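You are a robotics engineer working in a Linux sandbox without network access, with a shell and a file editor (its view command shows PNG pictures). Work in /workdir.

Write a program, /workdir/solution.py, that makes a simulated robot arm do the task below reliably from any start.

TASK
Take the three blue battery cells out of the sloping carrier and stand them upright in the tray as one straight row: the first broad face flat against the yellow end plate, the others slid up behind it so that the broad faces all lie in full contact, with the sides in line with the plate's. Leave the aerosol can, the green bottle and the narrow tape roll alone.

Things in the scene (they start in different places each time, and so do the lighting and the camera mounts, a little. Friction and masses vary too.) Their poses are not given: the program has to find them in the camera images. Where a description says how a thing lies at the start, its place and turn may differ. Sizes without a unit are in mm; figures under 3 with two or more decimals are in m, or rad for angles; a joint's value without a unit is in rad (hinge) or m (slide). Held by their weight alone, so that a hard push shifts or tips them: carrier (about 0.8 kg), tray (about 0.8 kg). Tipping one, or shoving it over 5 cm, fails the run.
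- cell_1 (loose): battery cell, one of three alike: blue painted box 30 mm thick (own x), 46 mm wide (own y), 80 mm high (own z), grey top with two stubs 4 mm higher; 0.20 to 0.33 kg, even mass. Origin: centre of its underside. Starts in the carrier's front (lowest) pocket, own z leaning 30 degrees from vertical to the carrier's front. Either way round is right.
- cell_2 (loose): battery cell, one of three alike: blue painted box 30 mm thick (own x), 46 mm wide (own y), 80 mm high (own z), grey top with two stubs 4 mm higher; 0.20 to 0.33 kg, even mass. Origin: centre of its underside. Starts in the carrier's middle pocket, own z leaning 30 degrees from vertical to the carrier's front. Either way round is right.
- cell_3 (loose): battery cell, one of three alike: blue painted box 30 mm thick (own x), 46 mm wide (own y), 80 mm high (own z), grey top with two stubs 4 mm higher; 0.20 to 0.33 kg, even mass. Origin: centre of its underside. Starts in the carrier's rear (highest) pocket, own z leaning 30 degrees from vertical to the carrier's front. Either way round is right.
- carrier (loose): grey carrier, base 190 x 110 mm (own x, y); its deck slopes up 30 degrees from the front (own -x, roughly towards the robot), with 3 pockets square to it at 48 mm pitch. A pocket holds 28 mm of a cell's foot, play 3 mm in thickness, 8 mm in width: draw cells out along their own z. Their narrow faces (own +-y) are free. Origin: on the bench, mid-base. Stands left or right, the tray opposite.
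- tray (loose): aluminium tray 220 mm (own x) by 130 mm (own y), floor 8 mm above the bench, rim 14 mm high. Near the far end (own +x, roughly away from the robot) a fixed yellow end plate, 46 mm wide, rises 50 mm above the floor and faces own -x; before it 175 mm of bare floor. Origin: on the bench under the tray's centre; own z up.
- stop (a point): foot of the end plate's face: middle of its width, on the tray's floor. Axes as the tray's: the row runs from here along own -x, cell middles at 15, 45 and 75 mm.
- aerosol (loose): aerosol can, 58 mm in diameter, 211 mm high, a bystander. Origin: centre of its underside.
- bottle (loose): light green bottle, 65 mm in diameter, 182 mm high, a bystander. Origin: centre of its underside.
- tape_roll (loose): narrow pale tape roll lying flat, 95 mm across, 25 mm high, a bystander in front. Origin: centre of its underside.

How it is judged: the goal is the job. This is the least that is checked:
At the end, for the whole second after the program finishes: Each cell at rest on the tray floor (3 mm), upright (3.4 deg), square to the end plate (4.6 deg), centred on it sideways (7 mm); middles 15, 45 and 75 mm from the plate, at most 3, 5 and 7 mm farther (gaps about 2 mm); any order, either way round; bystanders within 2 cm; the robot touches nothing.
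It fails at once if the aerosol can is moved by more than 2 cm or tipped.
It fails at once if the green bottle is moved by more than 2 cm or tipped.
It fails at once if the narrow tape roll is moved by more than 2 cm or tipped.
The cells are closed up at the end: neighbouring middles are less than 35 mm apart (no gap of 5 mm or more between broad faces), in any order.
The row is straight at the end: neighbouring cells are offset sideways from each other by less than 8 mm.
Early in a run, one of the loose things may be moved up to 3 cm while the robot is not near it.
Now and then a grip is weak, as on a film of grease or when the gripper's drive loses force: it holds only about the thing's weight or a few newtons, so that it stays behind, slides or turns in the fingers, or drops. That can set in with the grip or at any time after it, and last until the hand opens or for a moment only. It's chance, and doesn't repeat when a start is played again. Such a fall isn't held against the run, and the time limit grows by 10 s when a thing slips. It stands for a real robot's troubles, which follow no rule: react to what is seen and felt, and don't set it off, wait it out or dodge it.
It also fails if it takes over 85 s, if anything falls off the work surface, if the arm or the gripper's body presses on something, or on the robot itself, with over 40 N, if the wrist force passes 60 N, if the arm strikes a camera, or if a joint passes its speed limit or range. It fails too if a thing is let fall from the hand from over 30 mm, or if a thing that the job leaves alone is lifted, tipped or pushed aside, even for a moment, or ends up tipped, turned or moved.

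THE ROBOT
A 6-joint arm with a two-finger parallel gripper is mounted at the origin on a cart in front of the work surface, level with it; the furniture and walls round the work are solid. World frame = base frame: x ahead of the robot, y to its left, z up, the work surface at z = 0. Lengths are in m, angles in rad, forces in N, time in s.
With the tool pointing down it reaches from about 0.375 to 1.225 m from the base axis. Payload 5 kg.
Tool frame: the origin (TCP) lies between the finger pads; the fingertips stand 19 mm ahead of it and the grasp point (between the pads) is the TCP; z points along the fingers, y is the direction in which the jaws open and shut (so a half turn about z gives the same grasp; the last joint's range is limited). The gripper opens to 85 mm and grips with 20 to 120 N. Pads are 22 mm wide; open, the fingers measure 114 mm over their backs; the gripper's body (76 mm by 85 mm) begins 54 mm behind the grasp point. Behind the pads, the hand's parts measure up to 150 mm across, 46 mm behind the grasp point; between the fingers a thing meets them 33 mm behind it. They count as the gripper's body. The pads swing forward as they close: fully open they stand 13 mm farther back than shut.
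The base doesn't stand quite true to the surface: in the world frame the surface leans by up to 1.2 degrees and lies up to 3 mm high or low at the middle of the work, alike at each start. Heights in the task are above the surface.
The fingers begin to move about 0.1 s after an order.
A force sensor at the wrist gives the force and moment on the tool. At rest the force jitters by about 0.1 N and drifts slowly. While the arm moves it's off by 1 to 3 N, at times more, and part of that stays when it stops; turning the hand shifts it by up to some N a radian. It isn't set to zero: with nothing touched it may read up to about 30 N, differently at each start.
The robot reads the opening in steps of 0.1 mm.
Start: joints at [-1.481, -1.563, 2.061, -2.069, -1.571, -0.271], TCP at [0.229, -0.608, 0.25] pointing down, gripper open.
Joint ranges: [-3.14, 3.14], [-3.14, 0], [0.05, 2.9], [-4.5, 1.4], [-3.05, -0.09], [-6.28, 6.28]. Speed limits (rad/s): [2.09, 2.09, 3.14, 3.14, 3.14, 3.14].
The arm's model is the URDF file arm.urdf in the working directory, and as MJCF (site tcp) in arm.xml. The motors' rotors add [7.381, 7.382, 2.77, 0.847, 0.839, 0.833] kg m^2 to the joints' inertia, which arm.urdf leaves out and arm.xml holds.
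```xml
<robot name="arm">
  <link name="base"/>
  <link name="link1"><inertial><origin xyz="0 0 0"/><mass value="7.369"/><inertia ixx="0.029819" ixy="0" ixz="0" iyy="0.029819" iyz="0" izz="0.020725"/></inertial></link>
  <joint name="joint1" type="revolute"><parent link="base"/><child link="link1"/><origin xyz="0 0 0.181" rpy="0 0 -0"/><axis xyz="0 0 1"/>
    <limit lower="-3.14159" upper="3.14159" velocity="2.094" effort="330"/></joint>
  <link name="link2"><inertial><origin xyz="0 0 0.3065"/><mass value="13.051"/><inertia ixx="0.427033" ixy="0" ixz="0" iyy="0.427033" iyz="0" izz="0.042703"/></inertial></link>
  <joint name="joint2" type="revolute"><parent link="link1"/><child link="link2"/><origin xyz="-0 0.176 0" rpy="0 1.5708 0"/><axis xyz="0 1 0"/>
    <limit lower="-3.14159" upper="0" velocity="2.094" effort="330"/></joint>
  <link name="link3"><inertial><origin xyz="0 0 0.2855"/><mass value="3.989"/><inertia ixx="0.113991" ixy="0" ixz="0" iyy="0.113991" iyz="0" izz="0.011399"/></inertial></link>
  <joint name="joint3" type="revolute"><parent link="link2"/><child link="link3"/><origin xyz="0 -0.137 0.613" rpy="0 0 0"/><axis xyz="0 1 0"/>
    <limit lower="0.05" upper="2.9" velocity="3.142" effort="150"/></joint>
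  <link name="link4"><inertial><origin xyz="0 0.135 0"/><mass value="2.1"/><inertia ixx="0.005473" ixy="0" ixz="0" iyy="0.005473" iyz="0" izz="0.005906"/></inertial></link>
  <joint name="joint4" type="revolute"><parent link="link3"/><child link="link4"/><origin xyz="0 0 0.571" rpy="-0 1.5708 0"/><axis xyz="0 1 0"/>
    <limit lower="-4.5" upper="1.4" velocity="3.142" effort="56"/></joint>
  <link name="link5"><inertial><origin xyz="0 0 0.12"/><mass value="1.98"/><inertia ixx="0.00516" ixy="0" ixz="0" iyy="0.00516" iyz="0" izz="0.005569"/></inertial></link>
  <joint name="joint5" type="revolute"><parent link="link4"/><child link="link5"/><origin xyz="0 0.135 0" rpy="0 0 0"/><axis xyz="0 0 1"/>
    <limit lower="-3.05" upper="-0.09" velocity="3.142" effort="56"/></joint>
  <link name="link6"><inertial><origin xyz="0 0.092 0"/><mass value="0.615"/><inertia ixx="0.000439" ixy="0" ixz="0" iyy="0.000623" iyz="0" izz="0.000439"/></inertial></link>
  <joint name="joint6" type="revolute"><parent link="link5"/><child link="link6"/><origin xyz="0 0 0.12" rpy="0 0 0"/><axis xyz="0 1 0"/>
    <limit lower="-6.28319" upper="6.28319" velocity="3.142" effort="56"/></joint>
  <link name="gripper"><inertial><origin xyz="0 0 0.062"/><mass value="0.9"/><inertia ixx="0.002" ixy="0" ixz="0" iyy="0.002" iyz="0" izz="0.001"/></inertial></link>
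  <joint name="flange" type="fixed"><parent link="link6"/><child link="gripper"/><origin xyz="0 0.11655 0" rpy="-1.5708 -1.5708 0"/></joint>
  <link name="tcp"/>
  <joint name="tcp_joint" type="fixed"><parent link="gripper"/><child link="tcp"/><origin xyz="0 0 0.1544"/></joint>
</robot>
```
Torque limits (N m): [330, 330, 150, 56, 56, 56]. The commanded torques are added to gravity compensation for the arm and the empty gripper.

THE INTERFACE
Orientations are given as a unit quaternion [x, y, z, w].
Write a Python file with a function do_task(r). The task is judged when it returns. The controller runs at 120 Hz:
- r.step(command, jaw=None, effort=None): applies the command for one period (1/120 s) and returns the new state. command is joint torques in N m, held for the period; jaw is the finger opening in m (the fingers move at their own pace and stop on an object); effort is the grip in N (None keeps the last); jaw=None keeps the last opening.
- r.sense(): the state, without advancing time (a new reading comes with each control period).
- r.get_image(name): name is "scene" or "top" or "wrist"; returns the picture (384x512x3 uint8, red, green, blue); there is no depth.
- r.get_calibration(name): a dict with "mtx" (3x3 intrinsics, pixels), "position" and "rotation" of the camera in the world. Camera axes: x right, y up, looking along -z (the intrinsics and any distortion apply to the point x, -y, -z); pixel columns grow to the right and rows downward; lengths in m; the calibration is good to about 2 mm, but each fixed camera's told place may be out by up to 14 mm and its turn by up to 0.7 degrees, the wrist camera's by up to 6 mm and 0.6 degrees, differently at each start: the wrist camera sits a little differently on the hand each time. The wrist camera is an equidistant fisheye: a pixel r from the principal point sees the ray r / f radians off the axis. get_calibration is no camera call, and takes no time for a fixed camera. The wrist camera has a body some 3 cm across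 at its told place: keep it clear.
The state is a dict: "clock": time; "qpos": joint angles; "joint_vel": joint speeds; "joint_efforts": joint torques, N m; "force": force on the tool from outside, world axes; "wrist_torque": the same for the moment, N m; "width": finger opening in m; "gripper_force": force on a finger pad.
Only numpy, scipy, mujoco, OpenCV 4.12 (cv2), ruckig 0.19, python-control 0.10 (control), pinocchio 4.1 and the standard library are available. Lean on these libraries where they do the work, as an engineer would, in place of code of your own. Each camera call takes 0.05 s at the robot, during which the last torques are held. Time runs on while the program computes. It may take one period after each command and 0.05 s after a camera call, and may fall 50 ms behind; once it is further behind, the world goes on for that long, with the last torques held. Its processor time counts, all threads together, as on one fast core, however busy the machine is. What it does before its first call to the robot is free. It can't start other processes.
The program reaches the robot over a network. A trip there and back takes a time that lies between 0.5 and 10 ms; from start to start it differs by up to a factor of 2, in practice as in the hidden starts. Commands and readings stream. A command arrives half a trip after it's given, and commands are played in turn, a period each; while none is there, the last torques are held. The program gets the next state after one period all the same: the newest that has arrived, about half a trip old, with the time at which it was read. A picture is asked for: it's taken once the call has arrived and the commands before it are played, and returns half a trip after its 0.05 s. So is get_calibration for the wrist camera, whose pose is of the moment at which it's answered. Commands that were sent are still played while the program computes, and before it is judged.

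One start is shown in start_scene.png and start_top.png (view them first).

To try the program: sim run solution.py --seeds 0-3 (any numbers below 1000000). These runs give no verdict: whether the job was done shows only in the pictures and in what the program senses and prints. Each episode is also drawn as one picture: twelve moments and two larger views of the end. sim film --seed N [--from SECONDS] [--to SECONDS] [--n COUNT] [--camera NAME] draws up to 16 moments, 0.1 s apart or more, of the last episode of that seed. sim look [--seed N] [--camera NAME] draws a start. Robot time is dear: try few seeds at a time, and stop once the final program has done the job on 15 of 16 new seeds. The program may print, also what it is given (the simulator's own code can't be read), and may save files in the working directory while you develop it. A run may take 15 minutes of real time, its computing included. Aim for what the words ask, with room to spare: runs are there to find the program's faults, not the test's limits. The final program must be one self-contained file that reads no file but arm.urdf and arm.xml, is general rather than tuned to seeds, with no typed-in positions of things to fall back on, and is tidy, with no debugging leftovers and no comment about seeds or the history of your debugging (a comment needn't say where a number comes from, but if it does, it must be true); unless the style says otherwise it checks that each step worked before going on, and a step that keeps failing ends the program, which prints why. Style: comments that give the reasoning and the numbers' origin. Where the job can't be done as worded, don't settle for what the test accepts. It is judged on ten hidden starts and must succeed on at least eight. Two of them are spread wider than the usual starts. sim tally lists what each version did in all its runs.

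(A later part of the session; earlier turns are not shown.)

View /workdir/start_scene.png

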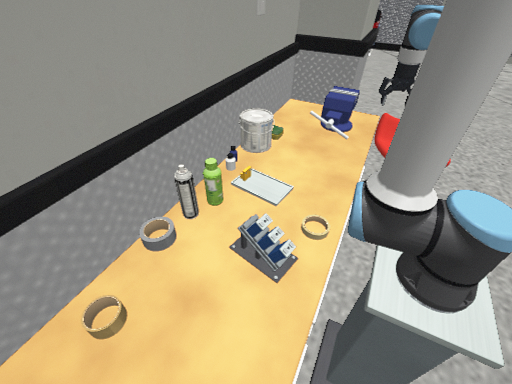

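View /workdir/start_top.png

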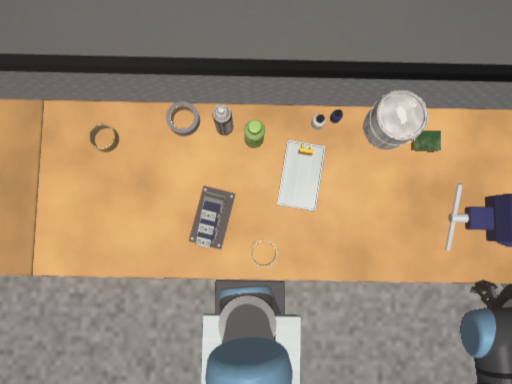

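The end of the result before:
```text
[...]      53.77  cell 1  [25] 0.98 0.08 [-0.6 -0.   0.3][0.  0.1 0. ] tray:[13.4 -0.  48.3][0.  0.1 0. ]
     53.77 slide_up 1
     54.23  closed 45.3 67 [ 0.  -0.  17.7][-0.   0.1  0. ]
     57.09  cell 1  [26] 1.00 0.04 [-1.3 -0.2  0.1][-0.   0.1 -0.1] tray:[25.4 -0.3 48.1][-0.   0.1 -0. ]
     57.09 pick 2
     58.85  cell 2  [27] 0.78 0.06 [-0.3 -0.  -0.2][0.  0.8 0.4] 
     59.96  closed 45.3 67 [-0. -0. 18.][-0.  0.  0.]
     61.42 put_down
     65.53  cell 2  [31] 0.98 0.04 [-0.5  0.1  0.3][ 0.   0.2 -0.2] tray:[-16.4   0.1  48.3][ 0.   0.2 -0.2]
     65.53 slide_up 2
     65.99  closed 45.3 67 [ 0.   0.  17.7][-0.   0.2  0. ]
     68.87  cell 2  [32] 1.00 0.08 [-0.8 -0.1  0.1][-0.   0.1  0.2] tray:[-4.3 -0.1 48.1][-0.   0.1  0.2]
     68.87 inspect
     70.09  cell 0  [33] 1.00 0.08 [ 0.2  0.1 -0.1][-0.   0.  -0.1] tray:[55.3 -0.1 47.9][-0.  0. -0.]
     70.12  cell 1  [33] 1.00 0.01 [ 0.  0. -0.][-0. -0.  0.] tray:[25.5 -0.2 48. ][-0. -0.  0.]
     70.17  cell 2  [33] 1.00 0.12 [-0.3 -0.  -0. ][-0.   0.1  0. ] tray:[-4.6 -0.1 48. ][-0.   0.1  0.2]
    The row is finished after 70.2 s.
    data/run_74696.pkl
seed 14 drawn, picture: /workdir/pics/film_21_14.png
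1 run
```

```bash
cd /workdir && wc -l solution.py && sim run solution.py --seeds 200-203 2>&1 | tail -60
```

```bash
cd /workdir && sed -n 1,480p solution.py
```

```text
1426 solution.py
seed 200: ran (45.28 s, 0.42 s of it while the program computed)
  peaks (forces smoothed over 0.04 s; joint_speed as a share of its limit): {'wrist_N': 8.45, 'joint_speed': 0.75}
  printed:
    The row is finished after 43.8 s.
seed 201: ran (41.83 s, 0.31 s of it while the program computed)
  peaks (forces smoothed over 0.04 s; joint_speed as a share of its limit): {'wrist_N': 8.73, 'joint_speed': 0.75}
  printed:
    The row is finished after 40.3 s.
seed 202: ran (45.03 s, 0.48 s of it while the program computed)
  peaks (forces smoothed over 0.04 s; joint_speed as a share of its limit): {'wrist_N': 10.36, 'joint_speed': 0.75}
  printed:
    The row is finished after 43.5 s.
seed 203: ran (43.25 s, 0.42 s of it while the program computed)
  peaks (forces smoothed over 0.04 s; joint_speed as a share of its limit): {'wrist_N': 8.58, 'joint_speed': 0.75}
  printed:
    The row is finished after 41.7 s.
seed 200 drawn, picture: /workdir/pics/film_25_200.png
seed 201 drawn, picture: /workdir/pics/film_25_201.png
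seed 202 drawn, picture: /workdir/pics/film_25_202.png
seed 203 drawn, picture: /workdir/pics/film_25_203.png
4 run
```

```text
"""Move three battery cells from the sloping carrier into a closed row in the tray.

Seeing: tray, carrier and cells are modelled as boxes. The top camera places them
roughly; their outlines in the wrist camera's pictures place them to about 1 mm.
The finger pads, whose place on the hand is known, calibrate that camera's mount.

Doing: a cell is gripped by its narrow faces, drawn out along its own axis, stood on
the tray's floor a little behind its slot and let go, so that it settles flat. It is
then gripped again and slid forward until it is pressed against the plate or the row.

Checking: each turn of the main loop picks its action from where the cells were last
seen. A cell that stayed behind, slid, turned or fell is so handled like any other.

Units are m, rad, N and s. A pose is a 4x4 matrix.
"""
import itertools
import time
from collections import Counter, namedtuple

import cv2
import mujoco
import numpy as np
import ruckig
from scipy.interpolate import BPoly, CubicSpline
from scipy.optimize import least_squares
from scipy.spatial.transform import Rotation

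MM = 1e-3
DEG = np.pi / 180
DT = 1 / 120


class Setback(Exception):
    """A step did not work; the main loop looks again and retries."""


class Unreachable(Setback):
    """No clear motion was found for a step."""


# ------------------------------------------------------------------ geometry

def pose(p=(0, 0, 0), turn=(0, 0, 0)):
    """Pose(s) from position(s) and rotation vector(s)."""
    p, turn = np.broadcast_arrays(np.asarray(p, float), np.asarray(turn, float))
    T = np.zeros(p.shape[:-1] + (4, 4))
    T[..., :3, :3] = Rotation.from_rotvec(np.array(turn)).as_matrix()
    T[..., :3, 3] = p
    T[..., 3, 3] = 1
    return T


def shift(x=0.0, y=0.0, z=0.0):
    T = np.eye(4)
    T[:3, 3] = x, y, z
    return T


def nudge(T, x):
    """T changed by the 6-vector(s) x (shift, rotation vector) in its own frame."""
    return T @ pose(x[..., :3], x[..., 3:])


def apply(T, points):
    return points @ T[..., :3, :3].swapaxes(-1, -2) + T[..., None, :3, 3]


def unit(v):
    return v / np.linalg.norm(v, axis=-1, keepdims=True)


def angle(a, b):
    return np.arccos(np.clip(unit(a) @ unit(b), -1, 1))


def spread(shifts_mm, turns_deg):
    """A 6-vector of standard deviations for nudge()."""
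    return np.r_[np.multiply(shifts_mm, MM), np.multiply(turns_deg, DEG)]


inv = np.linalg.inv

# What a surface is made of. VENT is the dark dot in the middle of a cell's grey CAP. GREY
# parts are modelled too roughly for their edges to be used. UNKNOWN has no predictable colour.
BENCH, PAINT, CAP, VENT, METAL, DECK, PLATE, PAD, GREY, UNKNOWN = range(10)

# A box with edges rounded by `fillet`, or, if `round`, a cylinder along its own z.
Shape = namedtuple("Shape", "pose half material fillet round", defaults=(UNKNOWN, 0.0, False))


def box(x, y, z, material=UNKNOWN, fillet=0.0, frame=np.eye(4)):
    """A box from its (low, high) extents in mm; a single number is a full width about 0."""
    low, high = np.array([(-e / 2, e / 2) if np.isscalar(e) else sorted(e) for e in (x, y, z)]).T * MM
    return Shape(frame @ shift(*(low + high) / 2), (high - low) / 2, material, fillet * MM)


def placed(T, shapes):
    return [Shape(T @ s.pose, *s[1:]) for s in shapes]


def cast(poses, halves, origin, rays):
    """Slab test of m rays from one origin against n boxes: (n, m) distances, inf on a miss."""
    back = poses[:, :3, :3].swapaxes(1, 2)
    start = (back @ (origin - poses[:, :3, 3])[..., None]).astype(np.float32)
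    pace = 1 / (back.astype(np.float32) @ rays.T.astype(np.float32) + np.float32(1e-12))
    middle, reach = -start * pace, np.abs(pace) * np.float32(halves)[..., None]
    enter, leave = (middle - reach).max(1), (middle + reach).min(1)
    return np.where((enter < leave) & (enter > 0), enter, np.inf)


# Cell. Its frame here is at the middle of the 30 x 46 x 80 box. Sizes that the task does
# not state (here and below) were measured in wrist pictures.
THICK, WIDE, HIGH = 30 * MM, 46 * MM, 80 * MM
CELL = [box(30, 46, (-40, 35), PAINT, 3.5), box(30, 46, (34.2, 40), CAP, 2.0),
        box(8.3, 8.3, (40, 40.3), VENT)._replace(round=True)]
CELL += [box(14, (8 * s, 21 * s), (40, 44), GREY) for s in (-1, 1)]

# Tray, in its own frame. STOP is the x of the plate's face: a 5 mm rim, then 175 mm of floor.
FLOOR, STOP = 8 * MM, 70 * MM
TRAY = [box(220, 130, (0, 8), METAL, 1.0), box((70, 80), 46, (8, 58), PLATE, 0.5), box((80, 100), 32, (8, 46))]
TRAY += [box(220, (60 * s, 65 * s), (8, 14), METAL, 1.0) for s in (-1, 1)]
TRAY += [box((105 * s, 110 * s), 130, (8, 14), METAL, 1.0) for s in (-1, 1)]

# Carrier. SLOPE is the frame of the middle pocket's floor, z square to the deck.
SLOPE = pose((0, 0, 51 * MM), (0, -30 * DEG, 0))
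CARRIER = [box(190, 110, (0, 3), DECK, 1.0), box(160, 66, (-8, 12), GREY, 0.0, SLOPE), box((0, 66), 56, (3, 46), GREY)]
CARRIER += [box((x - 7.5, x + 7.5), 56, (12, 28), DECK, 2.0, SLOPE) for x in (-72, -24, 24, 72)]
POCKETS = [SLOPE @ shift(x * MM, 0, HIGH / 2) for x in (-48, 0, 48)]

TALLEST = 215 * MM  # just over the aerosol can
OPEN = 85 * MM


def finger_shapes(width):
    """Pads, fingers and linkage in the tool frame. The pads swing back 13 mm, along an arc, as they open."""
    w = width / MM / 2
    tip = 19 - 13 * (width / OPEN) ** 2
    shapes = [box(21.2, (s * w, s * (w + 7)), (tip - 37, tip), PAD) for s in (-1, 1)]
    shapes += [box(16, (s * (w + 7), s * (w + 14.5)), (tip - 37, tip - 4)) for s in (-1, 1)]
    shapes += [box(38, (s * (w + 4), s * (w + 33)), (tip - 60, tip - 39)) for s in (-1, 1)]
    return shapes + [box(38, max(2 * w + 65, 128), (-100, -62))]


# ------------------------------------------------------------------ vision

WOOD_COLOUR = np.array([170.0, 130.0, 76.0])  # the bench in a typical wrist picture


class View:
    """A picture, the pose of its camera, and the shapes of the hand at that moment."""

    def __init__(self, image, mtx, camera, fisheye, hand=()):
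        # The lighting varies; scale the colours so that the bench's wood always looks alike.
        some = image[::4, ::4].reshape(-1, 3).astype(float)
        wood = some[(some[:, 0] > 1.1 * some[:, 1]) & (some[:, 0] > 1.4 * some[:, 2] + 10)]
        gain = WOOD_COLOUR / np.median(wood, 0) if len(wood) > 200 else np.ones(3)
        self.rgb = image * gain.astype(np.float32)
        self.focal, self.centre = mtx[0, 0], mtx[:2, 2]
        self.camera, self.fisheye, self.hand = camera, fisheye, list(hand)
        self.origin = camera[:3, 3]

    def project(self, points):
        p = (points - self.origin) @ self.camera[:3, :3] * (1, -1, -1)
        off = np.hypot(p[..., 0], p[..., 1]) + 1e-12
        scale = np.arctan2(off, p[..., 2]) / off if self.fisheye else 1 / p[..., 2]
        return self.centre + self.focal * p[..., :2] * scale[..., None]

    def rays(self, pixels):
        xy = (pixels - self.centre) / self.focal
        off = np.linalg.norm(xy, axis=1) + 1e-12
        depth = off / np.tan(off) if self.fisheye else np.ones(len(xy))
        return unit(np.c_[xy, depth] * (1, -1, -1)) @ self.camera[:3, :3].T

    def shows(self, pixels, border=4):
        return np.all((pixels > border) & (pixels < np.array(self.rgb.shape[1::-1]) - 1 - border), -1)

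    def colours(self, pixels):
        """Interpolated colours at an (n, m, 2) array of pixels."""
        return cv2.remap(self.rgb, pixels.astype(np.float32), None, cv2.INTER_LINEAR,
                         borderMode=cv2.BORDER_REPLICATE)

    def expect(self, pixels, shapes):
        """Distance and material of the first of `shapes` (or the hand) behind each pixel."""
        shapes = shapes + self.hand
        depth = cast(np.array([s.pose for s in shapes]), np.array([s.half for s in shapes]),
                     self.origin, self.rays(pixels))
        material, depth = np.array([s.material for s in shapes])[depth.argmin(0)], depth.min(0)
        return depth, np.where(np.isfinite(depth), material, BENCH)


# For an edge between two materials (inside, outside): the mix of R, G, B that rises across
# it, outwards. Only contrast is used, since smudges on the lens shift the colours
# themselves. Shading hardly shows in these mixes: the paint has next to no red in any
# light, and grey has as much red as blue. Other pairs make no dependable edge.
RED, WARM = np.array([1.0, 0, 0]), np.array([1.0, 0, -1])
CONTRAST = np.zeros((10, 10, 3))
CONTRAST[PAINT, [BENCH, METAL, PLATE]] = RED
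CONTRAST[PAINT, [CAP, DECK, GREY]] = WARM
CONTRAST[[CAP, METAL, DECK], BENCH] = WARM
CONTRAST[CAP, PAINT] = -WARM
CONTRAST[VENT, [CAP, GREY]] = RED
CONTRAST[PLATE, METAL] = -WARM
CONTRAST[PAD, BENCH] = RED
LEAST_CONTRAST = 6.0  # grey levels per pixel; the pictures' noise is 1 to 2

# Points of a body's outline in one view: in the body's frame, with the outward normal in
# the picture and the colour mix that rises along it.
Outline = namedtuple("Outline", "view points normals mix")


def box_edges(shape, eye):
    """Points on the box's silhouette from `eye`, with tangents and a way into the box."""
    eye = apply(inv(shape.pose), eye[None])[0]
    for k, si, sj in itertools.product(range(3), (-1, 1), (-1, 1)):
        i, j = (k + 1) % 3, (k + 2) % 3
        corner, along = np.zeros(3), np.eye(3)[k]
        corner[[i, j]] = si * shape.half[i], sj * shape.half[j]
        facing = [a for a in (i, j) if eye[a] / corner[a] > 1]
        if len(facing) != 1 or shape.half[k] < 5 * MM:
            continue
        count = int(np.clip(shape.half[k] / (1.5 * MM), 6, 20))
        points = corner + np.outer(np.linspace(-1, 1, count) * (shape.half[k] - 3 * MM), along)
        inward = -np.sign(corner)
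        inward[facing[0]] = 0
        out = unit(np.cross(points - eye, along))  # the line of sight grazes the fillet, not the sharp corner
        points += shape.fillet * (out * np.sign(out @ np.sign(corner))[:, None] - np.sign(corner))
        turn = shape.pose[:3, :3]
        yield np.c_[apply(shape.pose, points), np.tile(np.r_[turn @ along, turn @ inward], (count, 1))]


def disc_edges(shape, eye):
    """As box_edges, for the rim of a flat disc."""
    if angle(shape.pose[:3, 2], eye - shape.pose[:3, 3]) < 60 * DEG:
        a = np.linspace(0, 2 * np.pi, 16, endpoint=False)
        out, along = (np.c_[np.cos(b), np.sin(b)] @ shape.pose[:3, :2].T for b in (a, a + np.pi / 2))
        yield np.c_[shape.pose[:3, 3] + shape.half[0] * out, along, -out]


def outline(view, shapes, T, others):
    """The part of a body's outline that should show as an edge, with the body at pose T."""
    own = placed(T, shapes)
    rows = [np.c_[edge, np.tile((s.material, s.fillet), (len(edge), 1))] for s in own if CONTRAST[s.material].any()
            for edge in (disc_edges if s.round else box_edges)(s, view.origin)]
    points, along, inward, material, fillet = np.split(np.vstack(rows), [3, 6, 9, 10], axis=1)
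    pixels = view.project(points)
    distance = np.linalg.norm(points - view.origin, axis=1)
    normals = unit(view.project(points + MM * along) - pixels)[:, ::-1] * (1, -1)
    normals *= -np.sign(np.sum(normals * (view.project(points + MM * inward) - pixels), 1))[:, None]
    # Look at the model just inside the edge, just outside (past the corner that the fillet
    # cuts off) and well outside: the edge must be unhidden and stand alone.
    clear = 0.3 + 0.5 * view.focal * fillet / distance[:, None]
    scene = [s for s in own if not s.round]
    depth, inside = view.expect(pixels - 2 * normals, own + others)
    near, outside = view.expect(pixels + clear * normals, scene + others)
    far, beyond = view.expect(pixels + (clear + 2) * normals, scene + others)
    mix = CONTRAST[inside, outside]
    keep = (view.shows(pixels) & (inside == material[:, 0]) & mix.any(1) & np.all(mix == CONTRAST[inside, beyond], 1)
            & (np.min([depth, near, far], 0) > distance - 12 * MM))
    return Outline(view, apply(inv(T), points[keep]), normals[keep], mix[keep])


def find_edges(line, T, reach):
    """Outline points with an edge within `reach` pixels, and the pixels where that edge is."""
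    pixels = line.view.project(apply(T, line.points))
    steps = np.arange(-reach - 2, reach + 3)
    profile = line.view.colours(pixels[:, None] + steps[:, None] * line.normals[:, None])
    profile = (profile @ line.mix[..., None])[..., 0]
    rise = (profile[:, 2:] - profile[:, :-2]) / 2
    steps = steps[2:-2]
    peak = (rise[:, 1:-1] >= rise[:, :-2]) & (rise[:, 1:-1] > rise[:, 2:])
    best = (peak * rise[:, 1:-1] / (1 + (steps / reach) ** 2)).argmax(1)
    row = np.arange(len(best))
    before, top, after = (rise[row, best + k] for k in range(3))
    found = peak[row, best] & (top > LEAST_CONTRAST)
    offset = steps[best] + 0.5 * (before - after) / np.minimum(before - 2 * top + after, -1e-6)
    return (Outline(line.view, *(a[found] for a in line[1:])),
            (pixels + offset[:, None] * line.normals)[found])


def edge_errors(matches, T):
    return np.concatenate([np.sum(line.normals * (line.view.project(apply(T, line.points)) - edge), 1)
                           for line, edge in matches])


def fit_outline(views, shapes, T, others, prior, sigma, idle):
    """Refine pose T from edges, held to `prior` by the spreads `sigma`.

    Returns the pose and the share of its outline that lies on an edge (0 if too little
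    of it is in view to tell). `idle` is called often, to keep the arm under control.
    """
    change = inv(prior) @ T
    x = np.r_[change[:3, 3], Rotation.from_matrix(change[:3, :3]).as_rotvec()] / sigma
    for reach in (7, 4, 2):  # pixels
        lines = [line for view in views if len((line := outline(view, shapes, T, others)).points)]
        total = sum(len(line.points) for line in lines)
        if total < 12:
            return T, 0.0
        matches = [find_edges(line, T, reach) for line in lines]

        def residuals(step):
            # Cauchy loss on the edges only. An edge is good to a fraction of a pixel, but
            # neighbours share their errors, so each counts as good to one.
            idle()
            error, scale = edge_errors(matches, nudge(prior, (x + step) * sigma)), reach / 4
            return np.r_[np.sign(error) * scale * np.sqrt(np.log1p((error / scale) ** 2)), x + step]

        x = x + least_squares(residuals, np.zeros(6), x_scale=10.0, max_nfev=8, ftol=2e-3).x
        T = nudge(prior, x * sigma)
    return T, np.sum(np.abs(edge_errors(matches, T)) < 1.2) / total


def sweep(views, shapes, candidates, others, idle):
    """Of many poses (the first being the best guess), the one with most contrast on its outline."""
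    score = np.zeros(len(candidates))
    for view in views:
        line = outline(view, shapes, candidates[0], others)
        points, normals, mix = (a[::1 + len(line.points) // 80] for a in line[1:])
        for k in range(0, len(candidates) if len(points) else 0, 250):
            pixels = view.project(apply(candidates[k:k + 250], points))
            rise = np.sum((view.colours(pixels + 3 * normals) - view.colours(pixels - 3 * normals)) * mix, -1)
            score[k:k + 250] += np.clip(rise, 0, 40).sum(1)  # capped: many edges beat one strong one
            idle()
    # Where the outline cannot tell, as along a lone straight edge, stay near the guess.
    away = np.linalg.norm(candidates[:, :3, 3] - candidates[0, :3, 3], axis=1)
    return candidates[(score * (1 - away)).argmax()]


def grid(*axes):
    """All combinations of offsets, from a (range, step) for each axis; the zero offset first."""
    values = [sorted(np.arange(-round(r / s), round(r / s) + 1) * s, key=abs) for r, s in axes]
    return np.array(list(itertools.product(*values)))


def planar(reach, step, turn, turn_step):
    """A grid of slides and turns on the bench, as poses."""
    offsets = grid((reach, step), (reach, step), (turn, turn_step))
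    return pose(offsets * (1, 1, 0), offsets * (0, 0, 1))


# Colour classes, with limits set between the clusters in sample pictures.
# Paint behind a smudge on the lens, or in deep shade, comes out DARK.
WOOD, BLUE, DARK, LIGHT, OTHER = range(5)


def classify(rgb):
    top = rgb.max(-1) + 8
    warmth, redness = (rgb[..., 0] - rgb[..., 2]) / top, (rgb[..., 0] - rgb[..., 1]) / top
    return np.select([(warmth < -0.3) & (top > 30) & (redness < -0.04),
                      (abs(warmth - 0.53) < 0.17) & (abs(redness - 0.225) < 0.05) & (top > 70),
                      warmth > 0.3, top < 105], [BLUE, WOOD, OTHER, DARK], LIGHT)


# How badly each colour class (columns) goes with each material (rows), from 0 to 1.
MISMATCH = np.array([
    # WOOD BLUE DARK LIGHT OTHER
    [0.0, 1.0, 0.6, 0.6, 0.3],  # BENCH
    [1.0, 0.0, 0.3, 1.0, 1.0],  # PAINT
    [1.0, 1.0, 0.3, 0.0, 0.6],  # CAP
    [1.0, 1.0, 0.0, 0.0, 0.6],  # VENT
    [1.0, 1.0, 0.6, 0.0, 0.6],  # METAL
    [1.0, 0.9, 0.1, 0.1, 0.6],  # DECK
    [0.5, 1.0, 0.5, 0.5, 0.0],  # PLATE
    [0.2, 0.8, 0.0, 0.0, 0.0],  # PAD
    [0.1, 0.9, 0.1, 0.1, 0.1],  # GREY
    [0.0, 0.6, 0.0, 0.0, 0.0],  # UNKNOWN
])


class Evidence:
    """Colours of random pixels round a place, for scoring poses of a cell there."""

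    def __init__(self, views, centre, radius, others, rng, count=1200):
        self.samples = []
        for view in views:
            size = view.focal * radius / np.linalg.norm(centre - view.origin)
            pixels = view.project(centre) + rng.uniform(-size, size, (count, 2))
            pixels = pixels[view.shows(pixels)]
            if len(pixels):
                colour = classify(view.colours(pixels[None])[0])
                depth, material = view.expect(pixels, others)
                area = (2 * radius) ** 2 / count
                self.samples.append((view.origin, view.rays(pixels), depth, colour, material, area))

    def coverage(self, poses):
        """Per view: which samples would show the paint, and which the cap, of a cell at each pose."""
        for origin, rays, depth, *rest in self.samples:
            hit = cast(poses, np.array([[THICK, WIDE, HIGH]]) / 2, origin, rays)
            seen = hit < depth
            axis = poses[:, :3, 2]
            height = np.sum(axis * (origin - poses[:, :3, 3]), 1)[:, None] + np.where(seen, hit, 0) * (axis @ rays.T)
            yield seen & (height < 35 * MM), seen & (height >= 35 * MM), *rest

    def gain(self, poses):
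        """The area (m^2) of picture that a cell at each pose explains better than no cell."""
        total = np.zeros(len(poses))
        for paint, cap, colour, material, area in self.coverage(poses):
            without = MISMATCH[material, colour]
            total += area * (paint @ (without - MISMATCH[PAINT, colour]) + cap @ (without - MISMATCH[CAP, colour]))
        return total

    def contradiction(self, T):
        """The share of the paint of a cell at T that is seen to be something else."""
        shown, wrong = 200e-6, 0.0  # m^2; a mere sliver of paint proves nothing
        for paint, _, colour, _, area in self.coverage(T[None]):
            shown += area * paint.sum()
            wrong += area * np.sum(MISMATCH[PAINT, colour[paint[0]]] == 1)
        return wrong / shown


def climb(evidence, T, sigma, rng, idle, rounds=7):
    """Cross-entropy search for the best cell pose near T: (pose, gain)."""
    mean, scatter, best = np.zeros(6), np.eye(6), (T, -np.inf)
    for _ in range(rounds):
        x = np.vstack([mean, rng.multivariate_normal(mean, scatter, 127)])
        poses = nudge(T, x * sigma)
        # A slight pull (5 mm^2 at one sigma) towards T settles what the pictures leave open.
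        score = evidence.gain(poses) - 5e-6 * np.sum(x ** 2, 1)
        elite = np.argsort(-score)[:12]
        if score[elite[0]] > best[1]:
            best = poses[elite[0]], score[elite[0]]
        mean, scatter = x[elite].mean(0), 0.7 * np.cov(x[elite].T) + 0.3 * scatter
        idle()
    return best


def stray_patch(view, shapes, front):
    """Where a cell seems to lie that is not among `shapes`, or None. `front` is the bench's edge."""
    colour = classify(view.rgb[:250:2, ::2])  # half size, and without the rows that show the hand
    rows, columns = np.nonzero((colour == BLUE) | (colour == DARK))
    pixels, blue = 2.0 * np.c_[columns, rows], colour[rows, columns] == BLUE
    rays, (_, material) = view.rays(pixels), view.expect(pixels, shapes)
    points = view.origin + rays * (THICK - view.origin[2]) / np.minimum(rays[:, 2:], -1e-3)
    # Dark counts too, for less, where bench or tray should be: paint seen through a smudge.
    odd = (points[:, 0] > front) & np.where(blue, ~np.isin(material, (PAINT, PAD, UNKNOWN)),
                                            np.isin(material, (BENCH, METAL)) & (rays[:, 2] < -0.6))
    mask = np.zeros(colour.shape, np.uint8)
    mask[rows[odd], columns[odd]] = 1
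    mask = cv2.morphologyEx(mask, cv2.MORPH_OPEN, np.ones((5, 5)))  # no slivers along known things
    patch = cv2.connectedComponents(mask)[1][rows, columns]
    if not patch.any():
        return None
    return points[patch == np.bincount(patch, np.where(blue, 1, 0.2) * (patch > 0)).argmax()].mean(0)


class BenchMap:
    """The top picture laid flat on the bench: rough places of tray, carrier and everything else."""

    PITCH = 4 * MM  # a little over one pixel of the top camera
    CORNER = np.array([0.2, -0.8])  # the map spans what the arm can reach ahead of it

    def __init__(self, view):
        self.view = view
        xy = self.CORNER + self.PITCH * np.moveaxis(np.mgrid[:260, :400], 0, -1)
        self.colour = classify(view.colours(view.project(np.dstack([xy, 0 * xy[..., 0]]))))
        wood = cv2.morphologyEx(np.uint8(self.colour == WOOD), cv2.MORPH_OPEN, np.ones((5, 5)))
        self.bench = cv2.fillConvexPoly(np.zeros_like(wood), cv2.convexHull(cv2.findNonZero(wood)), 1)
        self.front, self.back = self.CORNER[0] + self.PITCH * np.nonzero(self.bench[:, 200])[0][[0, -1]]  # at y = 0

    def find(self, length, width, colours, idle):
        """Pose of the rectangle, roughly along x, that has these colours within and wood round it."""
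        within = np.float32(np.isin(self.colour, colours) & (self.bench > 0))
        wood = np.float32(self.colour == WOOD)
        x, y = np.mgrid[-36:37, -36:37] * self.PITCH
        best = (-np.inf,)
        for yaw in np.arange(-66, 67, 4) * DEG:
            beyond = np.maximum(abs(x * np.cos(yaw) + y * np.sin(yaw)) - length / 2,
                                abs(y * np.cos(yaw) - x * np.sin(yaw)) - width / 2)
            inner, border = np.float32(beyond < 0), np.float32((beyond > 0) & (beyond < 14 * MM))
            score = cv2.filter2D(within, -1, inner / inner.sum()) + cv2.filter2D(wood, -1, border / border.sum())
            _, value, _, (column, row) = cv2.minMaxLoc(score)
            best = max(best, (value, row, column, yaw))
            idle()
        value, row, column, yaw = best
        if value < 1.35:  # 2 is a perfect match, 1 the bare bench
            raise Setback("the top camera does not show both tray and carrier")
        return pose((*(self.CORNER + self.PITCH * np.array([row, column])), 0), (0, 0, yaw))

    def obstacles(self, known):
        """Upright cylinders that cover all but the `known` bodies, and the wall behind the bench."""
        taken = np.uint8(self.colour != WOOD) & cv2.erode(self.bench, np.ones((5, 5)))
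```

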